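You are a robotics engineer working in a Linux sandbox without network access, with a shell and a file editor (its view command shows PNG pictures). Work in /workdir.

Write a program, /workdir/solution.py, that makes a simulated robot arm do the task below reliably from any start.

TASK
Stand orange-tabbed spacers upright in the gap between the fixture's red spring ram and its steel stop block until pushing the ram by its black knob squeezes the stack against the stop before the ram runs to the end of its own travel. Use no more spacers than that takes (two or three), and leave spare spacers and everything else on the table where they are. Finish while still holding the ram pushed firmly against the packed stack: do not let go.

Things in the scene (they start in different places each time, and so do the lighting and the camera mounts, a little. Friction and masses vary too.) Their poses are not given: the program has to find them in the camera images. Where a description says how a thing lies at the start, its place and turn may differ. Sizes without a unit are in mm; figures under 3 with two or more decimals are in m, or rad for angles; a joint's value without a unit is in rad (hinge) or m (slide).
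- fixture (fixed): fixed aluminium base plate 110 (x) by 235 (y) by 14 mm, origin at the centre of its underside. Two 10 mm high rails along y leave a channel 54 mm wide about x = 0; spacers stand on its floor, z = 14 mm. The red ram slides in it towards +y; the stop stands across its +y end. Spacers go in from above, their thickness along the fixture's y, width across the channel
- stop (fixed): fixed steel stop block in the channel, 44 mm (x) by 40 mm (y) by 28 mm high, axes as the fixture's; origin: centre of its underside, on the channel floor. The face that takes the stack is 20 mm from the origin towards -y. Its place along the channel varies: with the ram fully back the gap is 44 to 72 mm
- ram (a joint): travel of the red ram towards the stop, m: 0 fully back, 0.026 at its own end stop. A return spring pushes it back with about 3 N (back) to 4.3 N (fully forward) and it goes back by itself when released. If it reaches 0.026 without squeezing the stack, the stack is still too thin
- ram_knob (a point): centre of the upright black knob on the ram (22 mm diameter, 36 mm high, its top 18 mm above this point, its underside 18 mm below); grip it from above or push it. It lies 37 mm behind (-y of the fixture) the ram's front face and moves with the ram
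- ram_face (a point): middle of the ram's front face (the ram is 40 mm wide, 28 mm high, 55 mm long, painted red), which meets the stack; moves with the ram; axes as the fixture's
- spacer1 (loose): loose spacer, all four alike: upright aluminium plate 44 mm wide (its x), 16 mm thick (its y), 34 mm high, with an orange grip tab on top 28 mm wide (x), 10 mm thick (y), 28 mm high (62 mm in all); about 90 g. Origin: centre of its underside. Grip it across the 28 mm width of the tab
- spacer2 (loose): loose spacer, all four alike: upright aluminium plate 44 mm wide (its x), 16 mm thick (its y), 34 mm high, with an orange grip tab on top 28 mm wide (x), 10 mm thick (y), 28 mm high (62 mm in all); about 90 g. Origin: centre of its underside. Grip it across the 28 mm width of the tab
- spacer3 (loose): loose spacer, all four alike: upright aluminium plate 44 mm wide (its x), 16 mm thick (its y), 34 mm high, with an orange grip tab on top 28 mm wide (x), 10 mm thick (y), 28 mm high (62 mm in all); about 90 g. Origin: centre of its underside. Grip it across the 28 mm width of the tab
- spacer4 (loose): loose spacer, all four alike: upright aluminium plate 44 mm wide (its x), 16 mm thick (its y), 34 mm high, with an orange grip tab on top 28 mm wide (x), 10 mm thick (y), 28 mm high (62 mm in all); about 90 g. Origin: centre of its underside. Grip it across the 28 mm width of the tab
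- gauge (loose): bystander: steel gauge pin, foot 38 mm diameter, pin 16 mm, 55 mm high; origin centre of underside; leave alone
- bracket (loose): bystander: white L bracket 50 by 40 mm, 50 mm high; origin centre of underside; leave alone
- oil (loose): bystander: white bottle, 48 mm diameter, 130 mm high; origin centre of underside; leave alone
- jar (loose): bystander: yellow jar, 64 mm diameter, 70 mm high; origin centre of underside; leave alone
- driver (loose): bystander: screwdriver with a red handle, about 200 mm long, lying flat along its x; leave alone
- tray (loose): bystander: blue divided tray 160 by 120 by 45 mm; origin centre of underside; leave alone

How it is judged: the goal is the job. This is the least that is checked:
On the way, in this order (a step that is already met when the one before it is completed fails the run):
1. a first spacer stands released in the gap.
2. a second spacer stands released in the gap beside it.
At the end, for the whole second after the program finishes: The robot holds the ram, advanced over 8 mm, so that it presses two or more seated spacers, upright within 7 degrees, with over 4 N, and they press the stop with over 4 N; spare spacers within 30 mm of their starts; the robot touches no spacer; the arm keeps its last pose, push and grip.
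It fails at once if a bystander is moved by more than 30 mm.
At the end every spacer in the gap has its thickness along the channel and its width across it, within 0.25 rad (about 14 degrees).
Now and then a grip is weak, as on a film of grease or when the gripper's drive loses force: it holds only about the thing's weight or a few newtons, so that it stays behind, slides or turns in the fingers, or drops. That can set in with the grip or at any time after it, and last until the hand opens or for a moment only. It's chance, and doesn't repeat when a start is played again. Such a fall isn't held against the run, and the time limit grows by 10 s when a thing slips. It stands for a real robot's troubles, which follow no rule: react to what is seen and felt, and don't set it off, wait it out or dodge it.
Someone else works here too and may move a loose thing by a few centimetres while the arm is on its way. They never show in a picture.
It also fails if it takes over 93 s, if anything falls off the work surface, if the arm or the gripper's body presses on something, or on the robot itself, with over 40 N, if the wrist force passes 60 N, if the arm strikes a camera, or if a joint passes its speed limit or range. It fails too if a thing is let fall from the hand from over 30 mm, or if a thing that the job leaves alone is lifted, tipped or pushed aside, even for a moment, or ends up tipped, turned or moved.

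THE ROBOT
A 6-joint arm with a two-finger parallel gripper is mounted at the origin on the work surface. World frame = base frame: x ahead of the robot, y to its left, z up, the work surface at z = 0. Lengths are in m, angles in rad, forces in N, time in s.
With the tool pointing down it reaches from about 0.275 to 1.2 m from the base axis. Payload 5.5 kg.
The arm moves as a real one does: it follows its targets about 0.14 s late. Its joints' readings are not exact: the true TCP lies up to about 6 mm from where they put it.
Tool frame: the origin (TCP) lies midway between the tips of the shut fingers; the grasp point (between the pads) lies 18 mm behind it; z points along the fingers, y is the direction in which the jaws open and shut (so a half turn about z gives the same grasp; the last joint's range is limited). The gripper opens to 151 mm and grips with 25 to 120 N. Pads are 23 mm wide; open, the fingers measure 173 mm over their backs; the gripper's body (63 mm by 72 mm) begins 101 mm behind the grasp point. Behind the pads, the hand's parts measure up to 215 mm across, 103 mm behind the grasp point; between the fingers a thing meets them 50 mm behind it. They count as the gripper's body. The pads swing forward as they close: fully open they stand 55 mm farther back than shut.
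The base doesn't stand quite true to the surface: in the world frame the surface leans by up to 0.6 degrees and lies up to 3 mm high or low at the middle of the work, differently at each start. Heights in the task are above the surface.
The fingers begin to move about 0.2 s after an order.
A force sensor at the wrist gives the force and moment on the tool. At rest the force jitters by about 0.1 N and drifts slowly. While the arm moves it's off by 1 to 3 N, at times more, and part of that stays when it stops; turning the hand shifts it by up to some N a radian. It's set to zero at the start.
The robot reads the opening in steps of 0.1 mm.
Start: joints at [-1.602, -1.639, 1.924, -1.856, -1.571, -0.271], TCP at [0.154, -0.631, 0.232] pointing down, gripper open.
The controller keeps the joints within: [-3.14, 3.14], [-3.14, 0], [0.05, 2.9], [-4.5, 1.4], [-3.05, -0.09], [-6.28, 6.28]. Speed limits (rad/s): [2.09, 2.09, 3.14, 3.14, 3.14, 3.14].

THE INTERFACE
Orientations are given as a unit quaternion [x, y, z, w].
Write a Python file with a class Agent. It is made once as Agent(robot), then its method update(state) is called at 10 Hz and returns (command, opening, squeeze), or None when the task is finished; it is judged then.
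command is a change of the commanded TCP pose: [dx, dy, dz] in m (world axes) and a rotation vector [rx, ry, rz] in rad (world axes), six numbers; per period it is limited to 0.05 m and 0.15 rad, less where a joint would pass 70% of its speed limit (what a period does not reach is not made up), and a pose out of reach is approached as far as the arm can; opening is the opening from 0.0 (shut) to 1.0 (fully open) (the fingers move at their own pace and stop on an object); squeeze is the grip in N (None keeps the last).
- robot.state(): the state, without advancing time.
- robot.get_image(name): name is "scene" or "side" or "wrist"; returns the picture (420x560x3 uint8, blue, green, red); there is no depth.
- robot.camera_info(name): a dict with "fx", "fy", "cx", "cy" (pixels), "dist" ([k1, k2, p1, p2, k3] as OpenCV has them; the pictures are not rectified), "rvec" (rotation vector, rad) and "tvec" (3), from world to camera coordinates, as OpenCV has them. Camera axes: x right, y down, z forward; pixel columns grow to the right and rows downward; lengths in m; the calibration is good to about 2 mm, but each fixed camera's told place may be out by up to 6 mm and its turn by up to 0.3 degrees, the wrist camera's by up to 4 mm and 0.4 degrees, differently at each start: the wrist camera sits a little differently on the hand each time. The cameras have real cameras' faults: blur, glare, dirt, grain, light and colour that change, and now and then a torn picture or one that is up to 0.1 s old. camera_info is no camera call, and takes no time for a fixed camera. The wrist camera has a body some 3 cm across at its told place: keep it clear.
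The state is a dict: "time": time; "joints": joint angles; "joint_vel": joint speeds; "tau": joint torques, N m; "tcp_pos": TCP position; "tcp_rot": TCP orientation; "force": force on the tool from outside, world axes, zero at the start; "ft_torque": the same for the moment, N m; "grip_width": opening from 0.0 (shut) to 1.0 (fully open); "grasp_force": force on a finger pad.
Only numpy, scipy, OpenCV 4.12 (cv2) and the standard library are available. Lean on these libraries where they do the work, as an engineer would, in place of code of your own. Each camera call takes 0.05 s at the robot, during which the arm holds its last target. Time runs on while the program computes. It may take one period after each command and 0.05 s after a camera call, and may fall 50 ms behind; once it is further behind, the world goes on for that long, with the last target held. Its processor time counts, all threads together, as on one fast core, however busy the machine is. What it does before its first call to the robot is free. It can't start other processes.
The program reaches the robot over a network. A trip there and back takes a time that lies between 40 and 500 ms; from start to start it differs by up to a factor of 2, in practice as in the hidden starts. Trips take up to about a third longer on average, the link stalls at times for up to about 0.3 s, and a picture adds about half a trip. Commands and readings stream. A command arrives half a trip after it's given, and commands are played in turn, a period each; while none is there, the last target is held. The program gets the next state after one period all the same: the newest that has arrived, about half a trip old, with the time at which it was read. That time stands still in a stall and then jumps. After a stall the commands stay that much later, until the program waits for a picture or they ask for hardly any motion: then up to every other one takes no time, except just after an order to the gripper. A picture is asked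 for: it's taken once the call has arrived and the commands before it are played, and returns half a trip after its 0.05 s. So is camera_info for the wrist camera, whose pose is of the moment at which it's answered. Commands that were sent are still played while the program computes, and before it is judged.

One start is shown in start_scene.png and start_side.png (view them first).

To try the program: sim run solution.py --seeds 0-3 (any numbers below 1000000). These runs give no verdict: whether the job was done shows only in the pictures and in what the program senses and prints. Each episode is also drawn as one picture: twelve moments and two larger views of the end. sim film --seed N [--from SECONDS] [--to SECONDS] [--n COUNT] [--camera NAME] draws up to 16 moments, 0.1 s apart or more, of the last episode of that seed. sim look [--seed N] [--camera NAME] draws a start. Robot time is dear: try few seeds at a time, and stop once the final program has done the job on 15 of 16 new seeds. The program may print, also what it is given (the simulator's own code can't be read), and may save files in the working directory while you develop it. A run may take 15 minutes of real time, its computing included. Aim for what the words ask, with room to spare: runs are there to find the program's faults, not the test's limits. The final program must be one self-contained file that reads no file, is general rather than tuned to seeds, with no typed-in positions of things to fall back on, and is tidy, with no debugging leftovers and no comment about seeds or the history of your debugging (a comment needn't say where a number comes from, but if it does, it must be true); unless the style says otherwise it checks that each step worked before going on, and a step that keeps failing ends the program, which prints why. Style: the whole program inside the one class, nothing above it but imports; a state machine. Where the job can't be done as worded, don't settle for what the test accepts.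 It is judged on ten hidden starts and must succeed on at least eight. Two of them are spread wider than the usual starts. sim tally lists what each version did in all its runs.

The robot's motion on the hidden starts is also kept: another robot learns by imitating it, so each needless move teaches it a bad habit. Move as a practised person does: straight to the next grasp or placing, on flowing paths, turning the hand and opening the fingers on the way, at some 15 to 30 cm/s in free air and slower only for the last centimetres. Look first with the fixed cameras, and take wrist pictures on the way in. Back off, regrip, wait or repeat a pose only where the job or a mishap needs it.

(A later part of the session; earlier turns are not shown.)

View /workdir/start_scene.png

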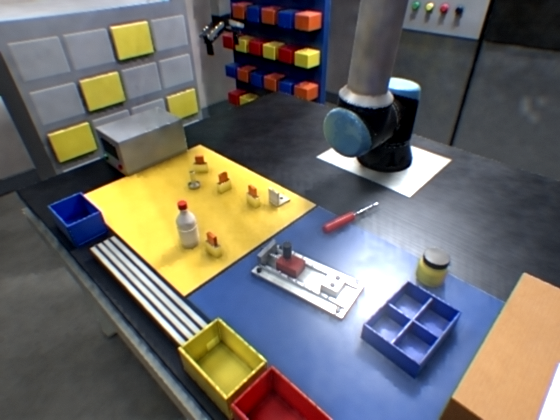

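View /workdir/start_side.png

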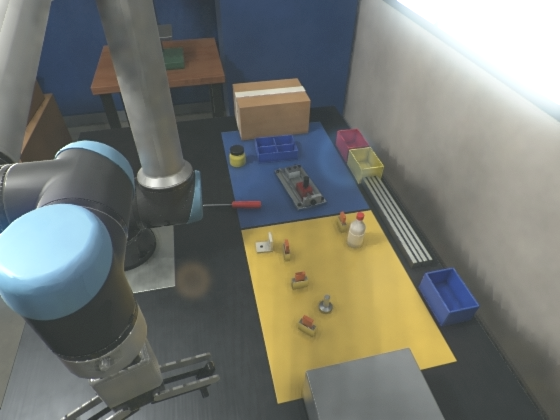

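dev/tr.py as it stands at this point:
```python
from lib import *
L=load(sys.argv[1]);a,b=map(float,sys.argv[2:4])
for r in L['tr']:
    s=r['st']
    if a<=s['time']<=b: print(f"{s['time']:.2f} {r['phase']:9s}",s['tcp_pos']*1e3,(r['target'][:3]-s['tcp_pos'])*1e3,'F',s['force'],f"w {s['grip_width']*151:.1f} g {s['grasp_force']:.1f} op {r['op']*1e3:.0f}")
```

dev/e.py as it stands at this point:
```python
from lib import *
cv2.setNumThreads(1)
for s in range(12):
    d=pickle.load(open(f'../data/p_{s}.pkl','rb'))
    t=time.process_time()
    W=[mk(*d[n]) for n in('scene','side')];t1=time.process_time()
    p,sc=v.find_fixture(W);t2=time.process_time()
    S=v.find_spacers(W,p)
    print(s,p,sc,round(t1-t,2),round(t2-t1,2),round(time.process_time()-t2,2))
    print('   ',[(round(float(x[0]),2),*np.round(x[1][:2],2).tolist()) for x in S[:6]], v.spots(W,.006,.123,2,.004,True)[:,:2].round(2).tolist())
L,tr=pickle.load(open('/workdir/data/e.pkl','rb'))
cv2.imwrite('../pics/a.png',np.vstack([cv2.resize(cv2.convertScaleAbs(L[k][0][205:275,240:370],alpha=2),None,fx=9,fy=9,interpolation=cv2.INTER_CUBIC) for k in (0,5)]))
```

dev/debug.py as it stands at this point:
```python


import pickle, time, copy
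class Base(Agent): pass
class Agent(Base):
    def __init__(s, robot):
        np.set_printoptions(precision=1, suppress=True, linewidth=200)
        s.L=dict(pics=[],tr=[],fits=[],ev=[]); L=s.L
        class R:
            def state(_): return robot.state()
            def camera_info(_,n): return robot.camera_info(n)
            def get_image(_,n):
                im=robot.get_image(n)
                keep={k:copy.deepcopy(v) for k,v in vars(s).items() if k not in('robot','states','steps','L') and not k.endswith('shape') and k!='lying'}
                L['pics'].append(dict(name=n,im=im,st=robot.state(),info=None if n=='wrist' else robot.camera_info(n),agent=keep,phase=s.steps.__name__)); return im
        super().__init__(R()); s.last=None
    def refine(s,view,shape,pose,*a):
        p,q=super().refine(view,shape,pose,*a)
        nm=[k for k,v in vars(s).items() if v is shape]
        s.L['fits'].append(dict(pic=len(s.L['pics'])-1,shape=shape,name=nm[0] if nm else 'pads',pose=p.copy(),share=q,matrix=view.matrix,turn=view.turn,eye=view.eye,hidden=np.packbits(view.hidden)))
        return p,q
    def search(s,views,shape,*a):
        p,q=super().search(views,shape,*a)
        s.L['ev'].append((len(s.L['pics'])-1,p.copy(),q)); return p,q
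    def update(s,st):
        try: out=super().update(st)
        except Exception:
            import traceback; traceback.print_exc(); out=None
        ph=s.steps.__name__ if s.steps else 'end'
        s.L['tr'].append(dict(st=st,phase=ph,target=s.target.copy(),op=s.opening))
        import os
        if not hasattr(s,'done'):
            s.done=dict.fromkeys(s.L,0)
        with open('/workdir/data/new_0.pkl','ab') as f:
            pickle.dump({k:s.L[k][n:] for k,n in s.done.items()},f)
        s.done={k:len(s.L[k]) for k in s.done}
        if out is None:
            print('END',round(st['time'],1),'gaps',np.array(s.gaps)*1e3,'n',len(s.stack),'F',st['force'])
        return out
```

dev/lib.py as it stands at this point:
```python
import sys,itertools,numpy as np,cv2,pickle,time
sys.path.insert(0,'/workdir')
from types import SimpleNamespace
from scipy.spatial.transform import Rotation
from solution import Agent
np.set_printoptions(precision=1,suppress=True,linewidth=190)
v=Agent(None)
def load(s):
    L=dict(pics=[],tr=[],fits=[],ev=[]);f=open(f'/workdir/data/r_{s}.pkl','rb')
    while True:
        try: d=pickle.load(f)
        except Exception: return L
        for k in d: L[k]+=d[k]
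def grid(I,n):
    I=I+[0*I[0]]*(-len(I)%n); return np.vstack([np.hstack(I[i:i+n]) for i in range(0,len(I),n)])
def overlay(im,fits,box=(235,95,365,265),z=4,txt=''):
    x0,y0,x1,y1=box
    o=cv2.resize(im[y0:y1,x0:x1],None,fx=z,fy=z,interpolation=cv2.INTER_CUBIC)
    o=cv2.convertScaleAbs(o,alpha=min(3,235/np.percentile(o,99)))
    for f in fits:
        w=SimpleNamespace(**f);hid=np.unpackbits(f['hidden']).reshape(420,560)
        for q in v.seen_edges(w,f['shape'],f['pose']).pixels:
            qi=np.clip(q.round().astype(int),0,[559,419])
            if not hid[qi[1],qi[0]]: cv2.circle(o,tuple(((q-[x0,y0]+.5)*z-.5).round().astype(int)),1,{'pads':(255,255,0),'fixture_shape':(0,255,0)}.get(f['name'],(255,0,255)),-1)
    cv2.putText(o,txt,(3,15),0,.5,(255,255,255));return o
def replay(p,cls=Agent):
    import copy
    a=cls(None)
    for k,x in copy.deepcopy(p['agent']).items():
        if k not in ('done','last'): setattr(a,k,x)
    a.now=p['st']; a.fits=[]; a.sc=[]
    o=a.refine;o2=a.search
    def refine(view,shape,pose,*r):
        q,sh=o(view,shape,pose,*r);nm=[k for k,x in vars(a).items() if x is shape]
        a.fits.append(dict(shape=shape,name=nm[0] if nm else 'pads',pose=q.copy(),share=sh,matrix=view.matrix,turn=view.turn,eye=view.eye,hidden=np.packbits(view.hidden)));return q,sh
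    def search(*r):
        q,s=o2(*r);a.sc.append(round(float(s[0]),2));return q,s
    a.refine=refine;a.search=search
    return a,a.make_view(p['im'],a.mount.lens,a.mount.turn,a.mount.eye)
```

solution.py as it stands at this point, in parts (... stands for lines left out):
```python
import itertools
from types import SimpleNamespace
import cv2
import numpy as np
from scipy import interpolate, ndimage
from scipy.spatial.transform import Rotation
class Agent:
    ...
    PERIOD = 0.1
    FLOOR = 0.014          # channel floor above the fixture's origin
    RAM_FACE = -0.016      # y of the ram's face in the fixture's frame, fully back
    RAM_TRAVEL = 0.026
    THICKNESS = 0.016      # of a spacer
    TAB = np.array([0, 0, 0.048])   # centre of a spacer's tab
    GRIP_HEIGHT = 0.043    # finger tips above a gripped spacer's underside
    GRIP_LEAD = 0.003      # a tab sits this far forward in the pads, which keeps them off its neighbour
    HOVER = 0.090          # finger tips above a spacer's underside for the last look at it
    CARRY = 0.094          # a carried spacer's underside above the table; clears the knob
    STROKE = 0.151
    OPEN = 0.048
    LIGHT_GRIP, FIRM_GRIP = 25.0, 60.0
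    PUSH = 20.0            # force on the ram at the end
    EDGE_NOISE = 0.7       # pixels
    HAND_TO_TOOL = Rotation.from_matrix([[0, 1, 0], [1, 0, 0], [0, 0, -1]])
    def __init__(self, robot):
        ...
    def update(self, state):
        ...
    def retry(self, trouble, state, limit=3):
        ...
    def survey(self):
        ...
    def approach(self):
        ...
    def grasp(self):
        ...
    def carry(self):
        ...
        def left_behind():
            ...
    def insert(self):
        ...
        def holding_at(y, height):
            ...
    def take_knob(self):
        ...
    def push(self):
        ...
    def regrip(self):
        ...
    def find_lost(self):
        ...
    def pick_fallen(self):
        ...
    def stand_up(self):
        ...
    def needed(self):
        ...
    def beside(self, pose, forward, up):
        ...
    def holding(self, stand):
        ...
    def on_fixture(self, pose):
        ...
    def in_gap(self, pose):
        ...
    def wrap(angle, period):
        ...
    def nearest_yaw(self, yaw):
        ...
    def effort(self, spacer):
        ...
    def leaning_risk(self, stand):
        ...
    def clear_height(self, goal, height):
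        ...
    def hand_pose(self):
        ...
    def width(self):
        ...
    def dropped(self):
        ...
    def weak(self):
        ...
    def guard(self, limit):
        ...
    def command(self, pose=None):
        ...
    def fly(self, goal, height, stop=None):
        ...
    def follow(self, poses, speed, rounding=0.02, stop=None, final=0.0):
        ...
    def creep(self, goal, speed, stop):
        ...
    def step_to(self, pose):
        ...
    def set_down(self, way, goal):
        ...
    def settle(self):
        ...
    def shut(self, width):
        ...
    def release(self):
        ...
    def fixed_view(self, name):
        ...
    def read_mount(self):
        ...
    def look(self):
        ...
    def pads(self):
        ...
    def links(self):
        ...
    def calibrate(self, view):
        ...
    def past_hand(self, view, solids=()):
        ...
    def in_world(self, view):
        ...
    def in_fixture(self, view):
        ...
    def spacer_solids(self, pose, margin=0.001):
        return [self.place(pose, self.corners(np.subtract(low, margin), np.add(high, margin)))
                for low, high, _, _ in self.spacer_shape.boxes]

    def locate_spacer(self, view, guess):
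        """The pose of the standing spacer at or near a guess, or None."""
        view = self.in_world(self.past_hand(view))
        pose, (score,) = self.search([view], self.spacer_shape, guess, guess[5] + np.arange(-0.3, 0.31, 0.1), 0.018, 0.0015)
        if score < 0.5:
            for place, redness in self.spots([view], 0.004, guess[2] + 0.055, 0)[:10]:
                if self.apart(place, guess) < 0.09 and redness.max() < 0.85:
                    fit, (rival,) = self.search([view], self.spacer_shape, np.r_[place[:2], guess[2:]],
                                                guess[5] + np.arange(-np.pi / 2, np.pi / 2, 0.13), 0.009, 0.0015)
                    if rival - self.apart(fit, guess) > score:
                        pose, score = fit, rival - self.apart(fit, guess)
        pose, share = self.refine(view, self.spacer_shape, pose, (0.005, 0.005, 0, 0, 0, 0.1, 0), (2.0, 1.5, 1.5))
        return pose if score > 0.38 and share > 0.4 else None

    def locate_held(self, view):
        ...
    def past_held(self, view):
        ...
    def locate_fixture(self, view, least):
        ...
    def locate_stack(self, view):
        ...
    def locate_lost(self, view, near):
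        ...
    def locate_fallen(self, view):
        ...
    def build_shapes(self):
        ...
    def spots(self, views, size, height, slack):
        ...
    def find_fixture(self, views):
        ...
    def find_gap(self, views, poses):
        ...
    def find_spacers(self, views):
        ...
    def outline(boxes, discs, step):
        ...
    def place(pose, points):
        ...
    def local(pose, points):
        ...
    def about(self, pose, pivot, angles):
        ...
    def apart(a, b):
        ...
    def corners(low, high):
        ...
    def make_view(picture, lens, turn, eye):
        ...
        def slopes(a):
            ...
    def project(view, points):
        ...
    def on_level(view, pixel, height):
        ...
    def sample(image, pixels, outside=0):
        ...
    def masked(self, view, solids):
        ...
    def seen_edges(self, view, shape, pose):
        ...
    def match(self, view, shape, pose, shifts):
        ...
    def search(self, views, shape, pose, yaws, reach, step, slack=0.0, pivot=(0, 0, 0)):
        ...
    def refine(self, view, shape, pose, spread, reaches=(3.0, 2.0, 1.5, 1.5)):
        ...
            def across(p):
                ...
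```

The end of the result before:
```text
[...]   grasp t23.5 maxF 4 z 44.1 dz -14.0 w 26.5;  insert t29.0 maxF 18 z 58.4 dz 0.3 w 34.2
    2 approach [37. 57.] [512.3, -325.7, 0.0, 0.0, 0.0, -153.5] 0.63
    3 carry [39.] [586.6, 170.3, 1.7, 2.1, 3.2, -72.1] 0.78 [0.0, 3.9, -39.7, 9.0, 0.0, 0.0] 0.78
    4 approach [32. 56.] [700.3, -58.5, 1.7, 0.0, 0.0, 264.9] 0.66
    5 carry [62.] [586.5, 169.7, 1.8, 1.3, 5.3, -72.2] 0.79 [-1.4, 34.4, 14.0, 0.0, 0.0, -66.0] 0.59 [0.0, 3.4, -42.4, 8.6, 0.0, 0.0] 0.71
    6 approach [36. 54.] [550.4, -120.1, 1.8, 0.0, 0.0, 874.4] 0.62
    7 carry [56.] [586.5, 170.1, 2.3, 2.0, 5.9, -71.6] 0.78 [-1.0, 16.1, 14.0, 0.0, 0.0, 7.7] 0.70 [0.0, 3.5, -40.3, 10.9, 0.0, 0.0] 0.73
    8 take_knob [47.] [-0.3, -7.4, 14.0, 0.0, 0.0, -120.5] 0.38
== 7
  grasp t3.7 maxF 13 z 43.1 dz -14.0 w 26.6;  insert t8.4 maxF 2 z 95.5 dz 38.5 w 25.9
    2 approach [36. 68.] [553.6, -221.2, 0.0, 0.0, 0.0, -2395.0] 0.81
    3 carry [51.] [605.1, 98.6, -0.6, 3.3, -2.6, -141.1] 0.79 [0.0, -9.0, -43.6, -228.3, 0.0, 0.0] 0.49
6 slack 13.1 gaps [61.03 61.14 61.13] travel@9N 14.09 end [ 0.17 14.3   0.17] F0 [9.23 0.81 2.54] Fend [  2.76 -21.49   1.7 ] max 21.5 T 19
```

```bash
cd /workdir/dev; wc -l ../solution.py; sed -i 's/def search(s,views,shape,\*a):/def search(s,views,shape,*a,**k):/; s/super().search(views,shape,\*a)/super().search(views,shape,*a,**k)/' debug.py; sed -i 's/def search(\*r):/def search(*r,**k):/; s/o2(\*r)/o2(*r,**k)/' lib.py
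python3 - <<'E'
from lib import *
I=[]
for s,k in((3,3),(7,2),(7,3),(2,3),(6,3),(6,8),(2,5),(3,2)):
    L=load(s);p=L['pics'][k];F=[f for f in L['fits'] if f['pic']==k and f['name']=='spacer_shape']
    I.append(overlay(p['im'],F,(255,160,350,260),5,f'{s} {k}'))
cv2.imwrite('../pics/a.png',grid(I,4))
E
python3 tr.py 3 6.5 7.3; python3 tr.py 3 10 11; echo; python3 tr.py 7 4.4 5.4;python3 tr.py 7 9 11; echo; python3 tr.py 2 16 18.2; echo;python3 tr.py 6 5.3 7.8; python3 tr.py 6 24.4 25.6
```

View /workdir/pics/a.png

```text
934 ../solution.py
6.58 grasp     [595.1 -63.   59. ] [ -0.2   0.1 -16. ] F [-0.5 -0.  -0.1] w 48.0 g 0.0 op 48
6.68 grasp     [594.9 -62.8  50.8] [ 0.1 -0.  -7.8] F [-0.6  0.1 -0.7] w 48.0 g 0.0 op 0
6.78 grasp     [594.8 -62.8  45.8] [ 0.2 -0.1 -2.8] F [-0.1 -0.3 -0.8] w 48.0 g 0.0 op 0
6.88 grasp     [594.8 -62.8  43.7] [ 0.2 -0.1 -0.7] F [-0.4 -0.4 -0.7] w 48.0 g 0.0 op 0
6.98 grasp     [594.9 -62.8  43.1] [ 0.1 -0.  -0.1] F [-0.4 -0.2 -0.5] w 42.9 g 0.0 op 0
7.08 grasp     [594.9 -62.9  43. ] [ 0. -0. -0.] F [-6.8  0.  16. ] w 27.2 g 13.3 op 0
7.18 grasp     [595.3 -63.   43.3] [-0.3  0.2 -0.3] F [-0.4 -0.7  3.2] w 26.3 g 25.7 op 0
7.28 carry     [595.3 -63.   43.3] [-0.3  0.2  3.2] F [-0.5 -0.9  3.4] w 26.3 g 25.7 op 0
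10.03 insert    [643.7 214.1 131.7] [  1.1  16.2 -34.4] F [-0.5  0.6 -0.6] w 24.7 g 30.2 op 0
10.12 insert    [644.6 224.  123.5] [  0.4   7.3 -40.2] F [-0.5  1.1 -0.3] w 24.7 g 30.2 op 0
10.22 insert    [644.8 228.6 110.7] [  0.3   4.1 -38. ] F [-0.1  0.1 -0.6] w 24.7 g 30.2 op 0
10.32 insert    [644.9 230.2  96.6] [  0.5   3.5 -30.6] F [-0.8 -0.7 -1.4] w 24.7 g 30.2 op 0
10.43 insert    [644.9 231.4  83.6] [  0.6   2.8 -20.4] F [-1.  -0.7 -1.9] w 24.7 g 30.2 op 0
10.53 insert    [645.  232.6  73.4] [  0.5   1.6 -11.3] F [-0.5 -0.1 -1.7] w 24.7 g 30.2 op 0
10.62 insert    [646.5 233.7  68.5] [-1.   0.5  0. ] F [-8.6 -0.6 44.2] w 24.7 g 35.7 op 0

4.41 grasp     [ 550.1 -216.2   82.3] [  1.4  -2.8 -25. ] F [-0.  -0.3  0.6] w 48.0 g 0.0 op 48
4.51 grasp     [ 551.1 -218.    74.8] [  0.4  -1.  -25.5] F [-0.2 -0.   0.2] w 48.0 g 0.0 op 48
4.60 grasp     [ 551.5 -218.8   66.2] [  0.   -0.2 -21.6] F [-0.3  0.1 -0. ] w 48.0 g 0.0 op 48
4.71 grasp     [ 551.5 -218.9   56.1] [  0.   -0.  -13.1] F [ 0.1 -0.2 -0. ] w 48.0 g 0.0 op 48
4.81 grasp     [ 551.4 -218.9   49.1] [ 0.1 -0.1 -6.1] F [-0.3  0.4 -0.2] w 48.0 g 0.0 op 0
4.91 grasp     [ 551.4 -218.9   45.1] [ 0.1 -0.1 -2.1] F [-0.3 -0.1 -0.4] w 48.0 g 0.0 op 0
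5.01 grasp     [ 551.4 -218.9   43.5] [ 0.1 -0.1 -0.5] F [-0.3  0.1 -0. ] w 48.0 g 0.0 op 0
5.11 grasp     [ 551.5 -218.9   43.1] [ 0.  -0.  -0.1] F [-0.1  0.1 -0.1] w 41.6 g 0.0 op 0
5.21 grasp     [ 551.6 -219.    43.1] [-0.   0.  -0.1] F [-1.4  0.3 12.5] w 26.6 g 24.7 op 0
5.30 carry     [ 551.8 -219.2   43.3] [-0.2  0.2  3. ] F [-0.2 -0.4  2.9] w 26.5 g 25.5 op 0
9.00 insert    [603.2  94.5 136.1] [ 4.9 28.9 -1.8] F [-0.4  0.2 -0.9] w 25.9 g 29.9 op 0
9.10 insert    [604.8 104.4 135.4] [ 4.8 27.8 -8.1] F [-0.3 -0.3 -1.6] w 25.9 g 29.9 op 0
9.20 insert    [606.6 115.  134.6] [  3.6  20.4 -21.1] F [-0.3 -0.2 -0.7] w 25.9 g 29.9 op 0
9.30 insert    [608.5 124.8 131.3] [  1.8  10.9 -32.6] F [-0.8 -0.2  0.2] w 25.9 g 29.9 op 0
9.40 insert    [609.7 131.4 122.5] [  0.7   5.3 -38.1] F [-0.7 -0.  -0.1] w 25.9 g 29.9 op 0
9.50 insert    [610.2 134.3 109.6] [  0.4   3.6 -35.9] F [-0.8 -0.7 -0.5] w 25.9 g 29.9 op 0
9.60 insert    [610.4 135.7  95.5] [  0.5   3.3 -28.6] F [-0.8  0.5 -0.8] w 25.9 g 29.9 op 0

16.03 grasp     [704.3 -56.8  53.9] [ -0.2  -0.1 -14.4] F [-0.3 -0.5 -0.2] w 48.0 g 0.0 op 48
16.13 grasp     [704.  -56.8  46.6] [ 0.1 -0.1 -7.1] F [-0.6 -0.  -0.5] w 48.0 g 0.0 op 0
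16.23 grasp     [704.  -56.9  42.1] [ 0.2 -0.  -2.5] F [ 0.  -0.5 -0.2] w 48.0 g 0.0 op 0
16.33 grasp     [704.  -56.9  40.1] [ 0.1 -0.  -0.6] F [-0.3  0.  -0.1] w 48.0 g 0.0 op 0
16.43 grasp     [704.1 -56.9  39.6] [ 0.1 -0.  -0.1] F [-0.2 -0.2 -0.2] w 42.9 g 0.0 op 0
16.53 grasp     [704.1 -56.9  39.6] [ 0.  0. -0.] F [-2.1  2.7 12.9] w 27.2 g 14.5 op 0
16.63 grasp     [704.4 -57.   39.8] [-0.3  0.1 -0.3] F [-0.4 -0.1  2.8] w 26.6 g 25.6 op 0
16.73 carry     [704.4 -57.   39.8] [-0.3  0.1  3.2] F [-0.2 -0.5  2.3] w 26.6 g 25.6 op 0
16.79 carry     [704.4 -57.   39.8] [-0.2  0.1 13.3] F [-0.2 -0.4  2.5] w 26.6 g 25.6 op 0
16.79 carry     [704.4 -57.   39.8] [-0.2  0.1 30.2] F [-0.2 -0.4  2.5] w 26.6 g 25.6 op 0
17.03 regrip    [704.1 -56.9  42.4] [ 0.  -0.  24.7] F [ 0.1 -0.4 -1.5] w 27.8 g 4.9 op 0
17.13 regrip    [703.8 -56.8  46.9] [ 0.3 -0.1 11.6] F [-0.6 -0.1 -2.1] w 27.8 g 4.3 op 0
17.23 regrip    [703.8 -56.8  58. ] [ 0.3 -0.1 -7.8] F [-0.4  0.6  0.7] w 26.1 g 0.0 op 0
17.33 find_lost [704.7 -57.1  65.9] [ -0.6   0.2 -12.8] F [-0.5  0.2  2. ] w 1.4 g 0.0 op 48
17.43 find_lost [704.6 -57.1  63.6] [-0.5  0.2 -1.6] F [-0.4 -0.1  0.5] w 0.0 g 0.0 op 48
17.53 find_lost [705.  -57.2  57.3] [-0.9  0.3 19.4] F [-3.3 -0.5 53.4] w 0.0 g 24.8 op 48
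17.63 find_lost [708.2 -58.5  57.6] [-4.   1.6 35.8] F [-4.5 -1.  51.3] w 0.0 g 25.7 op 48
17.73 find_lost [705.6 -57.5  58.8] [ 1.7 -0.8 47.3] F [-1.  -0.2 -2.4] w 7.6 g 0.0 op 48
17.83 find_lost [703.9 -56.8  66.6] [12.8 -5.5 45.8] F [-0.3  0.3 -1. ] w 23.7 g 0.0 op 48
17.93 find_lost [704.1 -56.9  80.8] [ 23.4 -10.1  32.3] F [-1.  -0.3  0. ] w 39.7 g 0.0 op 48
18.03 find_lost [705.7 -57.5  95.3] [ 29.5 -12.8  17.7] F [-1.6 -0.3  1.3] w 48.0 g 0.0 op 48
18.13 find_lost [711.1 -59.8 106.1] [ 28.7 -12.6   7. ] F [-1.   0.6  1.1] w 48.0 g 0.0 op 48

5.38 grasp     [ 511.7 -328.5   45.3] [ 0.1 -0.1 -2.3] F [-0.7 -0.7 -0.4] w 48.0 g 0.0 op 0
5.48 grasp     [ 511.8 -328.5   43.5] [ 0.1 -0.1 -0.5] F [-0.5 -0.9  0.1] w 48.0 g 0.0 op 0
5.58 grasp     [ 511.8 -328.6   43.1] [ 0.  -0.  -0.1] F [-0.5 -0.9  0.1] w 40.3 g 0.0 op 0
5.68 grasp     [ 512.  -328.7   43.2] [-0.1  0.1 -0.2] F [ 0.7 -2.   6. ] w 26.6 g 25.0 op 0
5.78 carry     [ 512.  -328.8   43.3] [-0.2  0.2  3.3] F [-0.8 -0.6  3.8] w 26.6 g 25.1 op 0
5.88 carry     [ 512.  -328.8   43.3] [-0.2  0.2 13.6] F [-0.3 -0.8  3. ] w 26.6 g 25.0 op 0
5.97 regrip    [ 511.8 -328.5   44.3] [ 0.1 -0.1  9.6] F [-0.7 -0.5 -1.4] w 27.6 g 7.3 op 0
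6.08 regrip    [ 511.6 -328.4   50. ] [ 0.2 -0.2 -1.2] F [-1.1 -0.8  0.6] w 26.0 g 30.1 op 0
6.18 regrip    [ 512.1 -328.8   53.9] [-0.2  0.2 -6.9] F [-0.7 -0.8  0.6] w 26.0 g 30.1 op 0
6.28 regrip    [ 512.  -328.8   52.2] [-0.2  0.2 -6.5] F [-0.6 -0.8 -0. ] w 26.0 g 30.1 op 0
6.38 regrip    [ 511.8 -328.5   48.8] [ 0.  -0.1 -4.5] F [-0.9 -0.6 -0.8] w 26.0 g 30.1 op 0
6.48 regrip    [ 511.8 -328.5   46.8] [ 0.1 -0.1 -2.5] F [-0.  -0.2  5. ] w 26.0 g 31.0 op 48
6.58 regrip    [ 512.5 -329.4   46.4] [-0.6  0.8 -2. ] F [-3.2  1.7 23. ] w 26.0 g 32.7 op 48
6.67 regrip    [ 512.9 -329.9   46.3] [-1.1  1.3 -2. ] F [-4.   2.3 27.7] w 26.0 g 33.3 op 48
6.78 regrip    [ 512.4 -329.3   45.4] [-0.6  0.7 -1. ] F [-0.9 -0.2 -0.2] w 33.7 g 0.0 op 48
6.88 regrip    [ 511.9 -328.6   44.4] [-0.   0.  -0.1] F [-0.7 -0.6 -0. ] w 47.5 g 0.0 op 0
6.97 regrip    [ 511.9 -328.6   44.3] [-0.  0. -0.] F [-0.8 -0.7  0.1] w 48.0 g 0.0 op 0
7.08 regrip    [ 511.9 -328.6   44.3] [-0.  0.  0.] F [-0.7 -0.8 -0. ] w 48.0 g 0.0 op 0
7.18 regrip    [ 511.9 -328.6   44.3] [-0.  0. -0.] F [-0.5 -0.7 -0.1] w 40.3 g 0.0 op 0
7.28 regrip    [ 511.9 -328.7   44.4] [-0.   0.1 -0.1] F [-6.6  0.6 15.5] w 26.7 g 24.1 op 0
7.38 carry     [ 512.1 -328.9   44.7] [-0.2  0.3  3.2] F [-0.3 -1.   3.6] w 26.5 g 25.6 op 0
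7.48 carry     [ 512.1 -328.9   44.7] [-0.2  0.3 13.5] F [-0.  -1.3  2.3] w 26.5 g 25.4 op 0
7.58 carry     [ 511.7 -328.5   45.8] [ 0.1 -0.1 29.7] F [-0.7 -1.2 -1.7] w 26.5 g 25.1 op 0
7.68 carry     [ 511.6 -328.4   51.5] [ 0.7  2.3 47.9] F [-0.3 -0.6 -2.2] w 26.5 g 25.1 op 0
7.78 carry     [ 511.6 -328.3   63.4] [ 2.5 13.3 57.2] F [-1.  -0.8 -2. ] w 26.5 g 25.1 op 0
24.43 grasp     [ 552.5 -121.9   46.2] [ 0.1 -0.1 -2.3] F [-0.3 -1.  -0.6] w 48.0 g 0.0 op 0
24.53 grasp     [ 552.5 -122.    44.4] [ 0.1 -0.1 -0.5] F [-0.3 -0.8 -0. ] w 48.0 g 0.0 op 0
24.63 grasp     [ 552.6 -122.    44. ] [ 0.  -0.  -0.1] F [-0.2 -0.7 -0.1] w 40.3 g 0.0 op 0
24.73 grasp     [ 552.8 -122.1   44.1] [-0.1  0.1 -0.2] F [ 1.2 -1.3  4.1] w 26.5 g 25.3 op 0
24.82 carry     [ 552.9 -122.2   44.2] [-0.3  0.2  3. ] F [ 0.1 -0.8  3. ] w 26.5 g 25.6 op 0
24.93 carry     [ 552.9 -122.2   44.1] [-0.3  0.1 12.5] F [ 0.7 -0.7  2.2] w 26.5 g 25.5 op 0
25.03 regrip    [ 552.5 -122.    45. ] [ 0.1 -0.1  8.9] F [-0.1 -0.7 -1. ] w 27.9 g 3.1 op 0
25.13 regrip    [ 552.4 -121.9   49.8] [ 0.2 -0.1 -0.4] F [-0.  -0.2  0. ] w 27.9 g 2.6 op 0
25.23 regrip    [ 552.9 -122.1   53.8] [-0.2  0.1 -5.9] F [-0.1 -0.9  1.2] w 27.9 g 2.2 op 0
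25.33 regrip    [ 552.9 -122.2   52.5] [-0.3  0.1 -6. ] F [-0.  -0.9  1. ] w 27.9 g 2.4 op 0
25.43 regrip    [ 552.7 -122.    49.7] [-0.  -0.  -4.5] F [ 0.2 -0.2  0.3] w 27.9 g 2.7 op 0
25.53 regrip    [ 552.7 -122.    47.9] [-0. -0. -4.] F [ 0.4 -0.7  0.1] w 27.9 g 2.9 op 0
```

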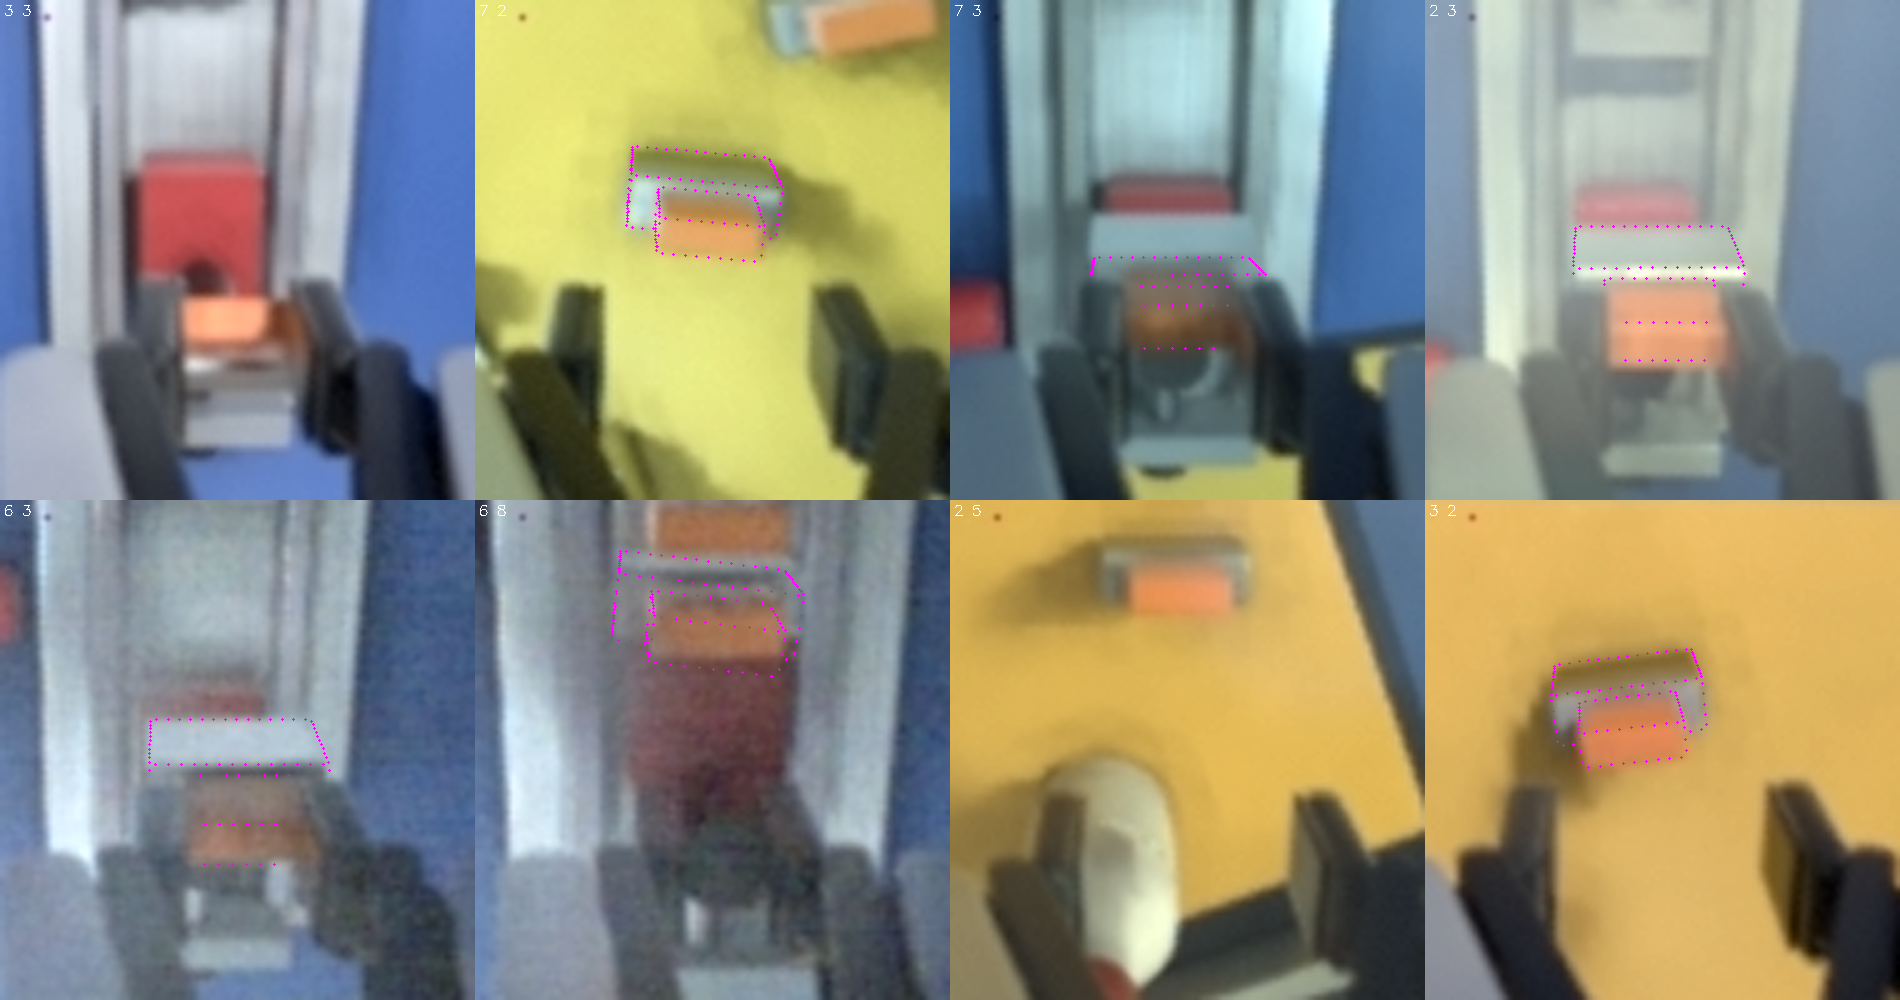

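```bash
cd /workdir/dev; cat > weak.py <<'E'
from lib import *
for sd in sys.argv[1:]:
    T=load(sd)['tr'];last=-9
    for i,r in enumerate(T[1:],1):
        s=r['st'];q=T[i-1]['st']
        if r['op']==0 and T[i-1]['op']==0 and q['grasp_force']>20 and (s['grasp_force']<.7*q['grasp_force'] or abs(s['grasp_force']-q['grasp_force'])>3.5 and abs(s['grip_width']-q['grip_width'])>.002) and i>last+4:
            last=i;print(sd,r['phase'],round(s['time'],1),' '.join(f"[z{u['st']['tcp_pos'][2]*1e3:.0f} g{u['st']['grasp_force']:.0f} w{u['st']['grip_width']*151:.1f}]" for u in T[i-1:i+8]))
E
python3 weak.py 0 1 2 3 4 5 6 7; sim film --seed 3 --from 7.3 --to 9.2 --n 8 --camera scene
```

```text
2 insert 10.1 [z137 g25 w26.3] [z137 g19 w26.8] [z137 g19 w26.8] [z137 g19 w26.8] [z135 g19 w26.8] [z130 g19 w26.8] [z120 g19 w26.8] [z107 g19 w26.8] [z94 g19 w26.8]
2 regrip 17.0 [z40 g26 w26.6] [z42 g5 w27.8] [z47 g4 w27.8] [z58 g0 w26.1] [z66 g0 w1.4] [z64 g0 w0.0] [z57 g25 w0.0] [z58 g26 w0.0] [z59 g0 w7.6]
3 carry 7.8 [z60 g25 w26.3] [z77 g8 w27.5] [z99 g28 w25.0] [z118 g28 w25.0] [z130 g28 w25.0] [z135 g28 w25.0] [z137 g28 w25.0] [z137 g28 w25.0] [z137 g28 w25.0]
4 carry 6.3 [z38 g50 w25.6] [z38 g17 w27.3] [z39 g7 w27.8] [z42 g6 w27.8] [z51 g5 w27.6] [z67 g0 w20.4] [z88 g0 w0.2] [z109 g0 w0.0] [z123 g0 w0.0]
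6 regrip 6.0 [z43 g25 w26.6] [z44 g7 w27.6] [z50 g30 w26.0] [z54 g30 w26.0] [z52 g30 w26.0] [z49 g30 w26.0] [z47 g31 w26.0] [z46 g33 w26.0] [z46 g33 w26.0]
6 regrip 25.0 [z44 g26 w26.5] [z45 g3 w27.9] [z50 g3 w27.9] [z54 g2 w27.9] [z53 g2 w27.9] [z50 g3 w27.9] [z48 g3 w27.9] [z46 g3 w27.9] [z45 g3 w27.9]
7 carry 6.9 [z137 g25 w26.5] [z137 g29 w25.9] [z137 g30 w25.9] [z137 g30 w25.9] [z137 g30 w25.9] [z137 g30 w25.9] [z137 g30 w25.9] [z137 g30 w25.9] [z137 g30 w25.9]
picture: /workdir/dev/pics/part_0_3.png
```

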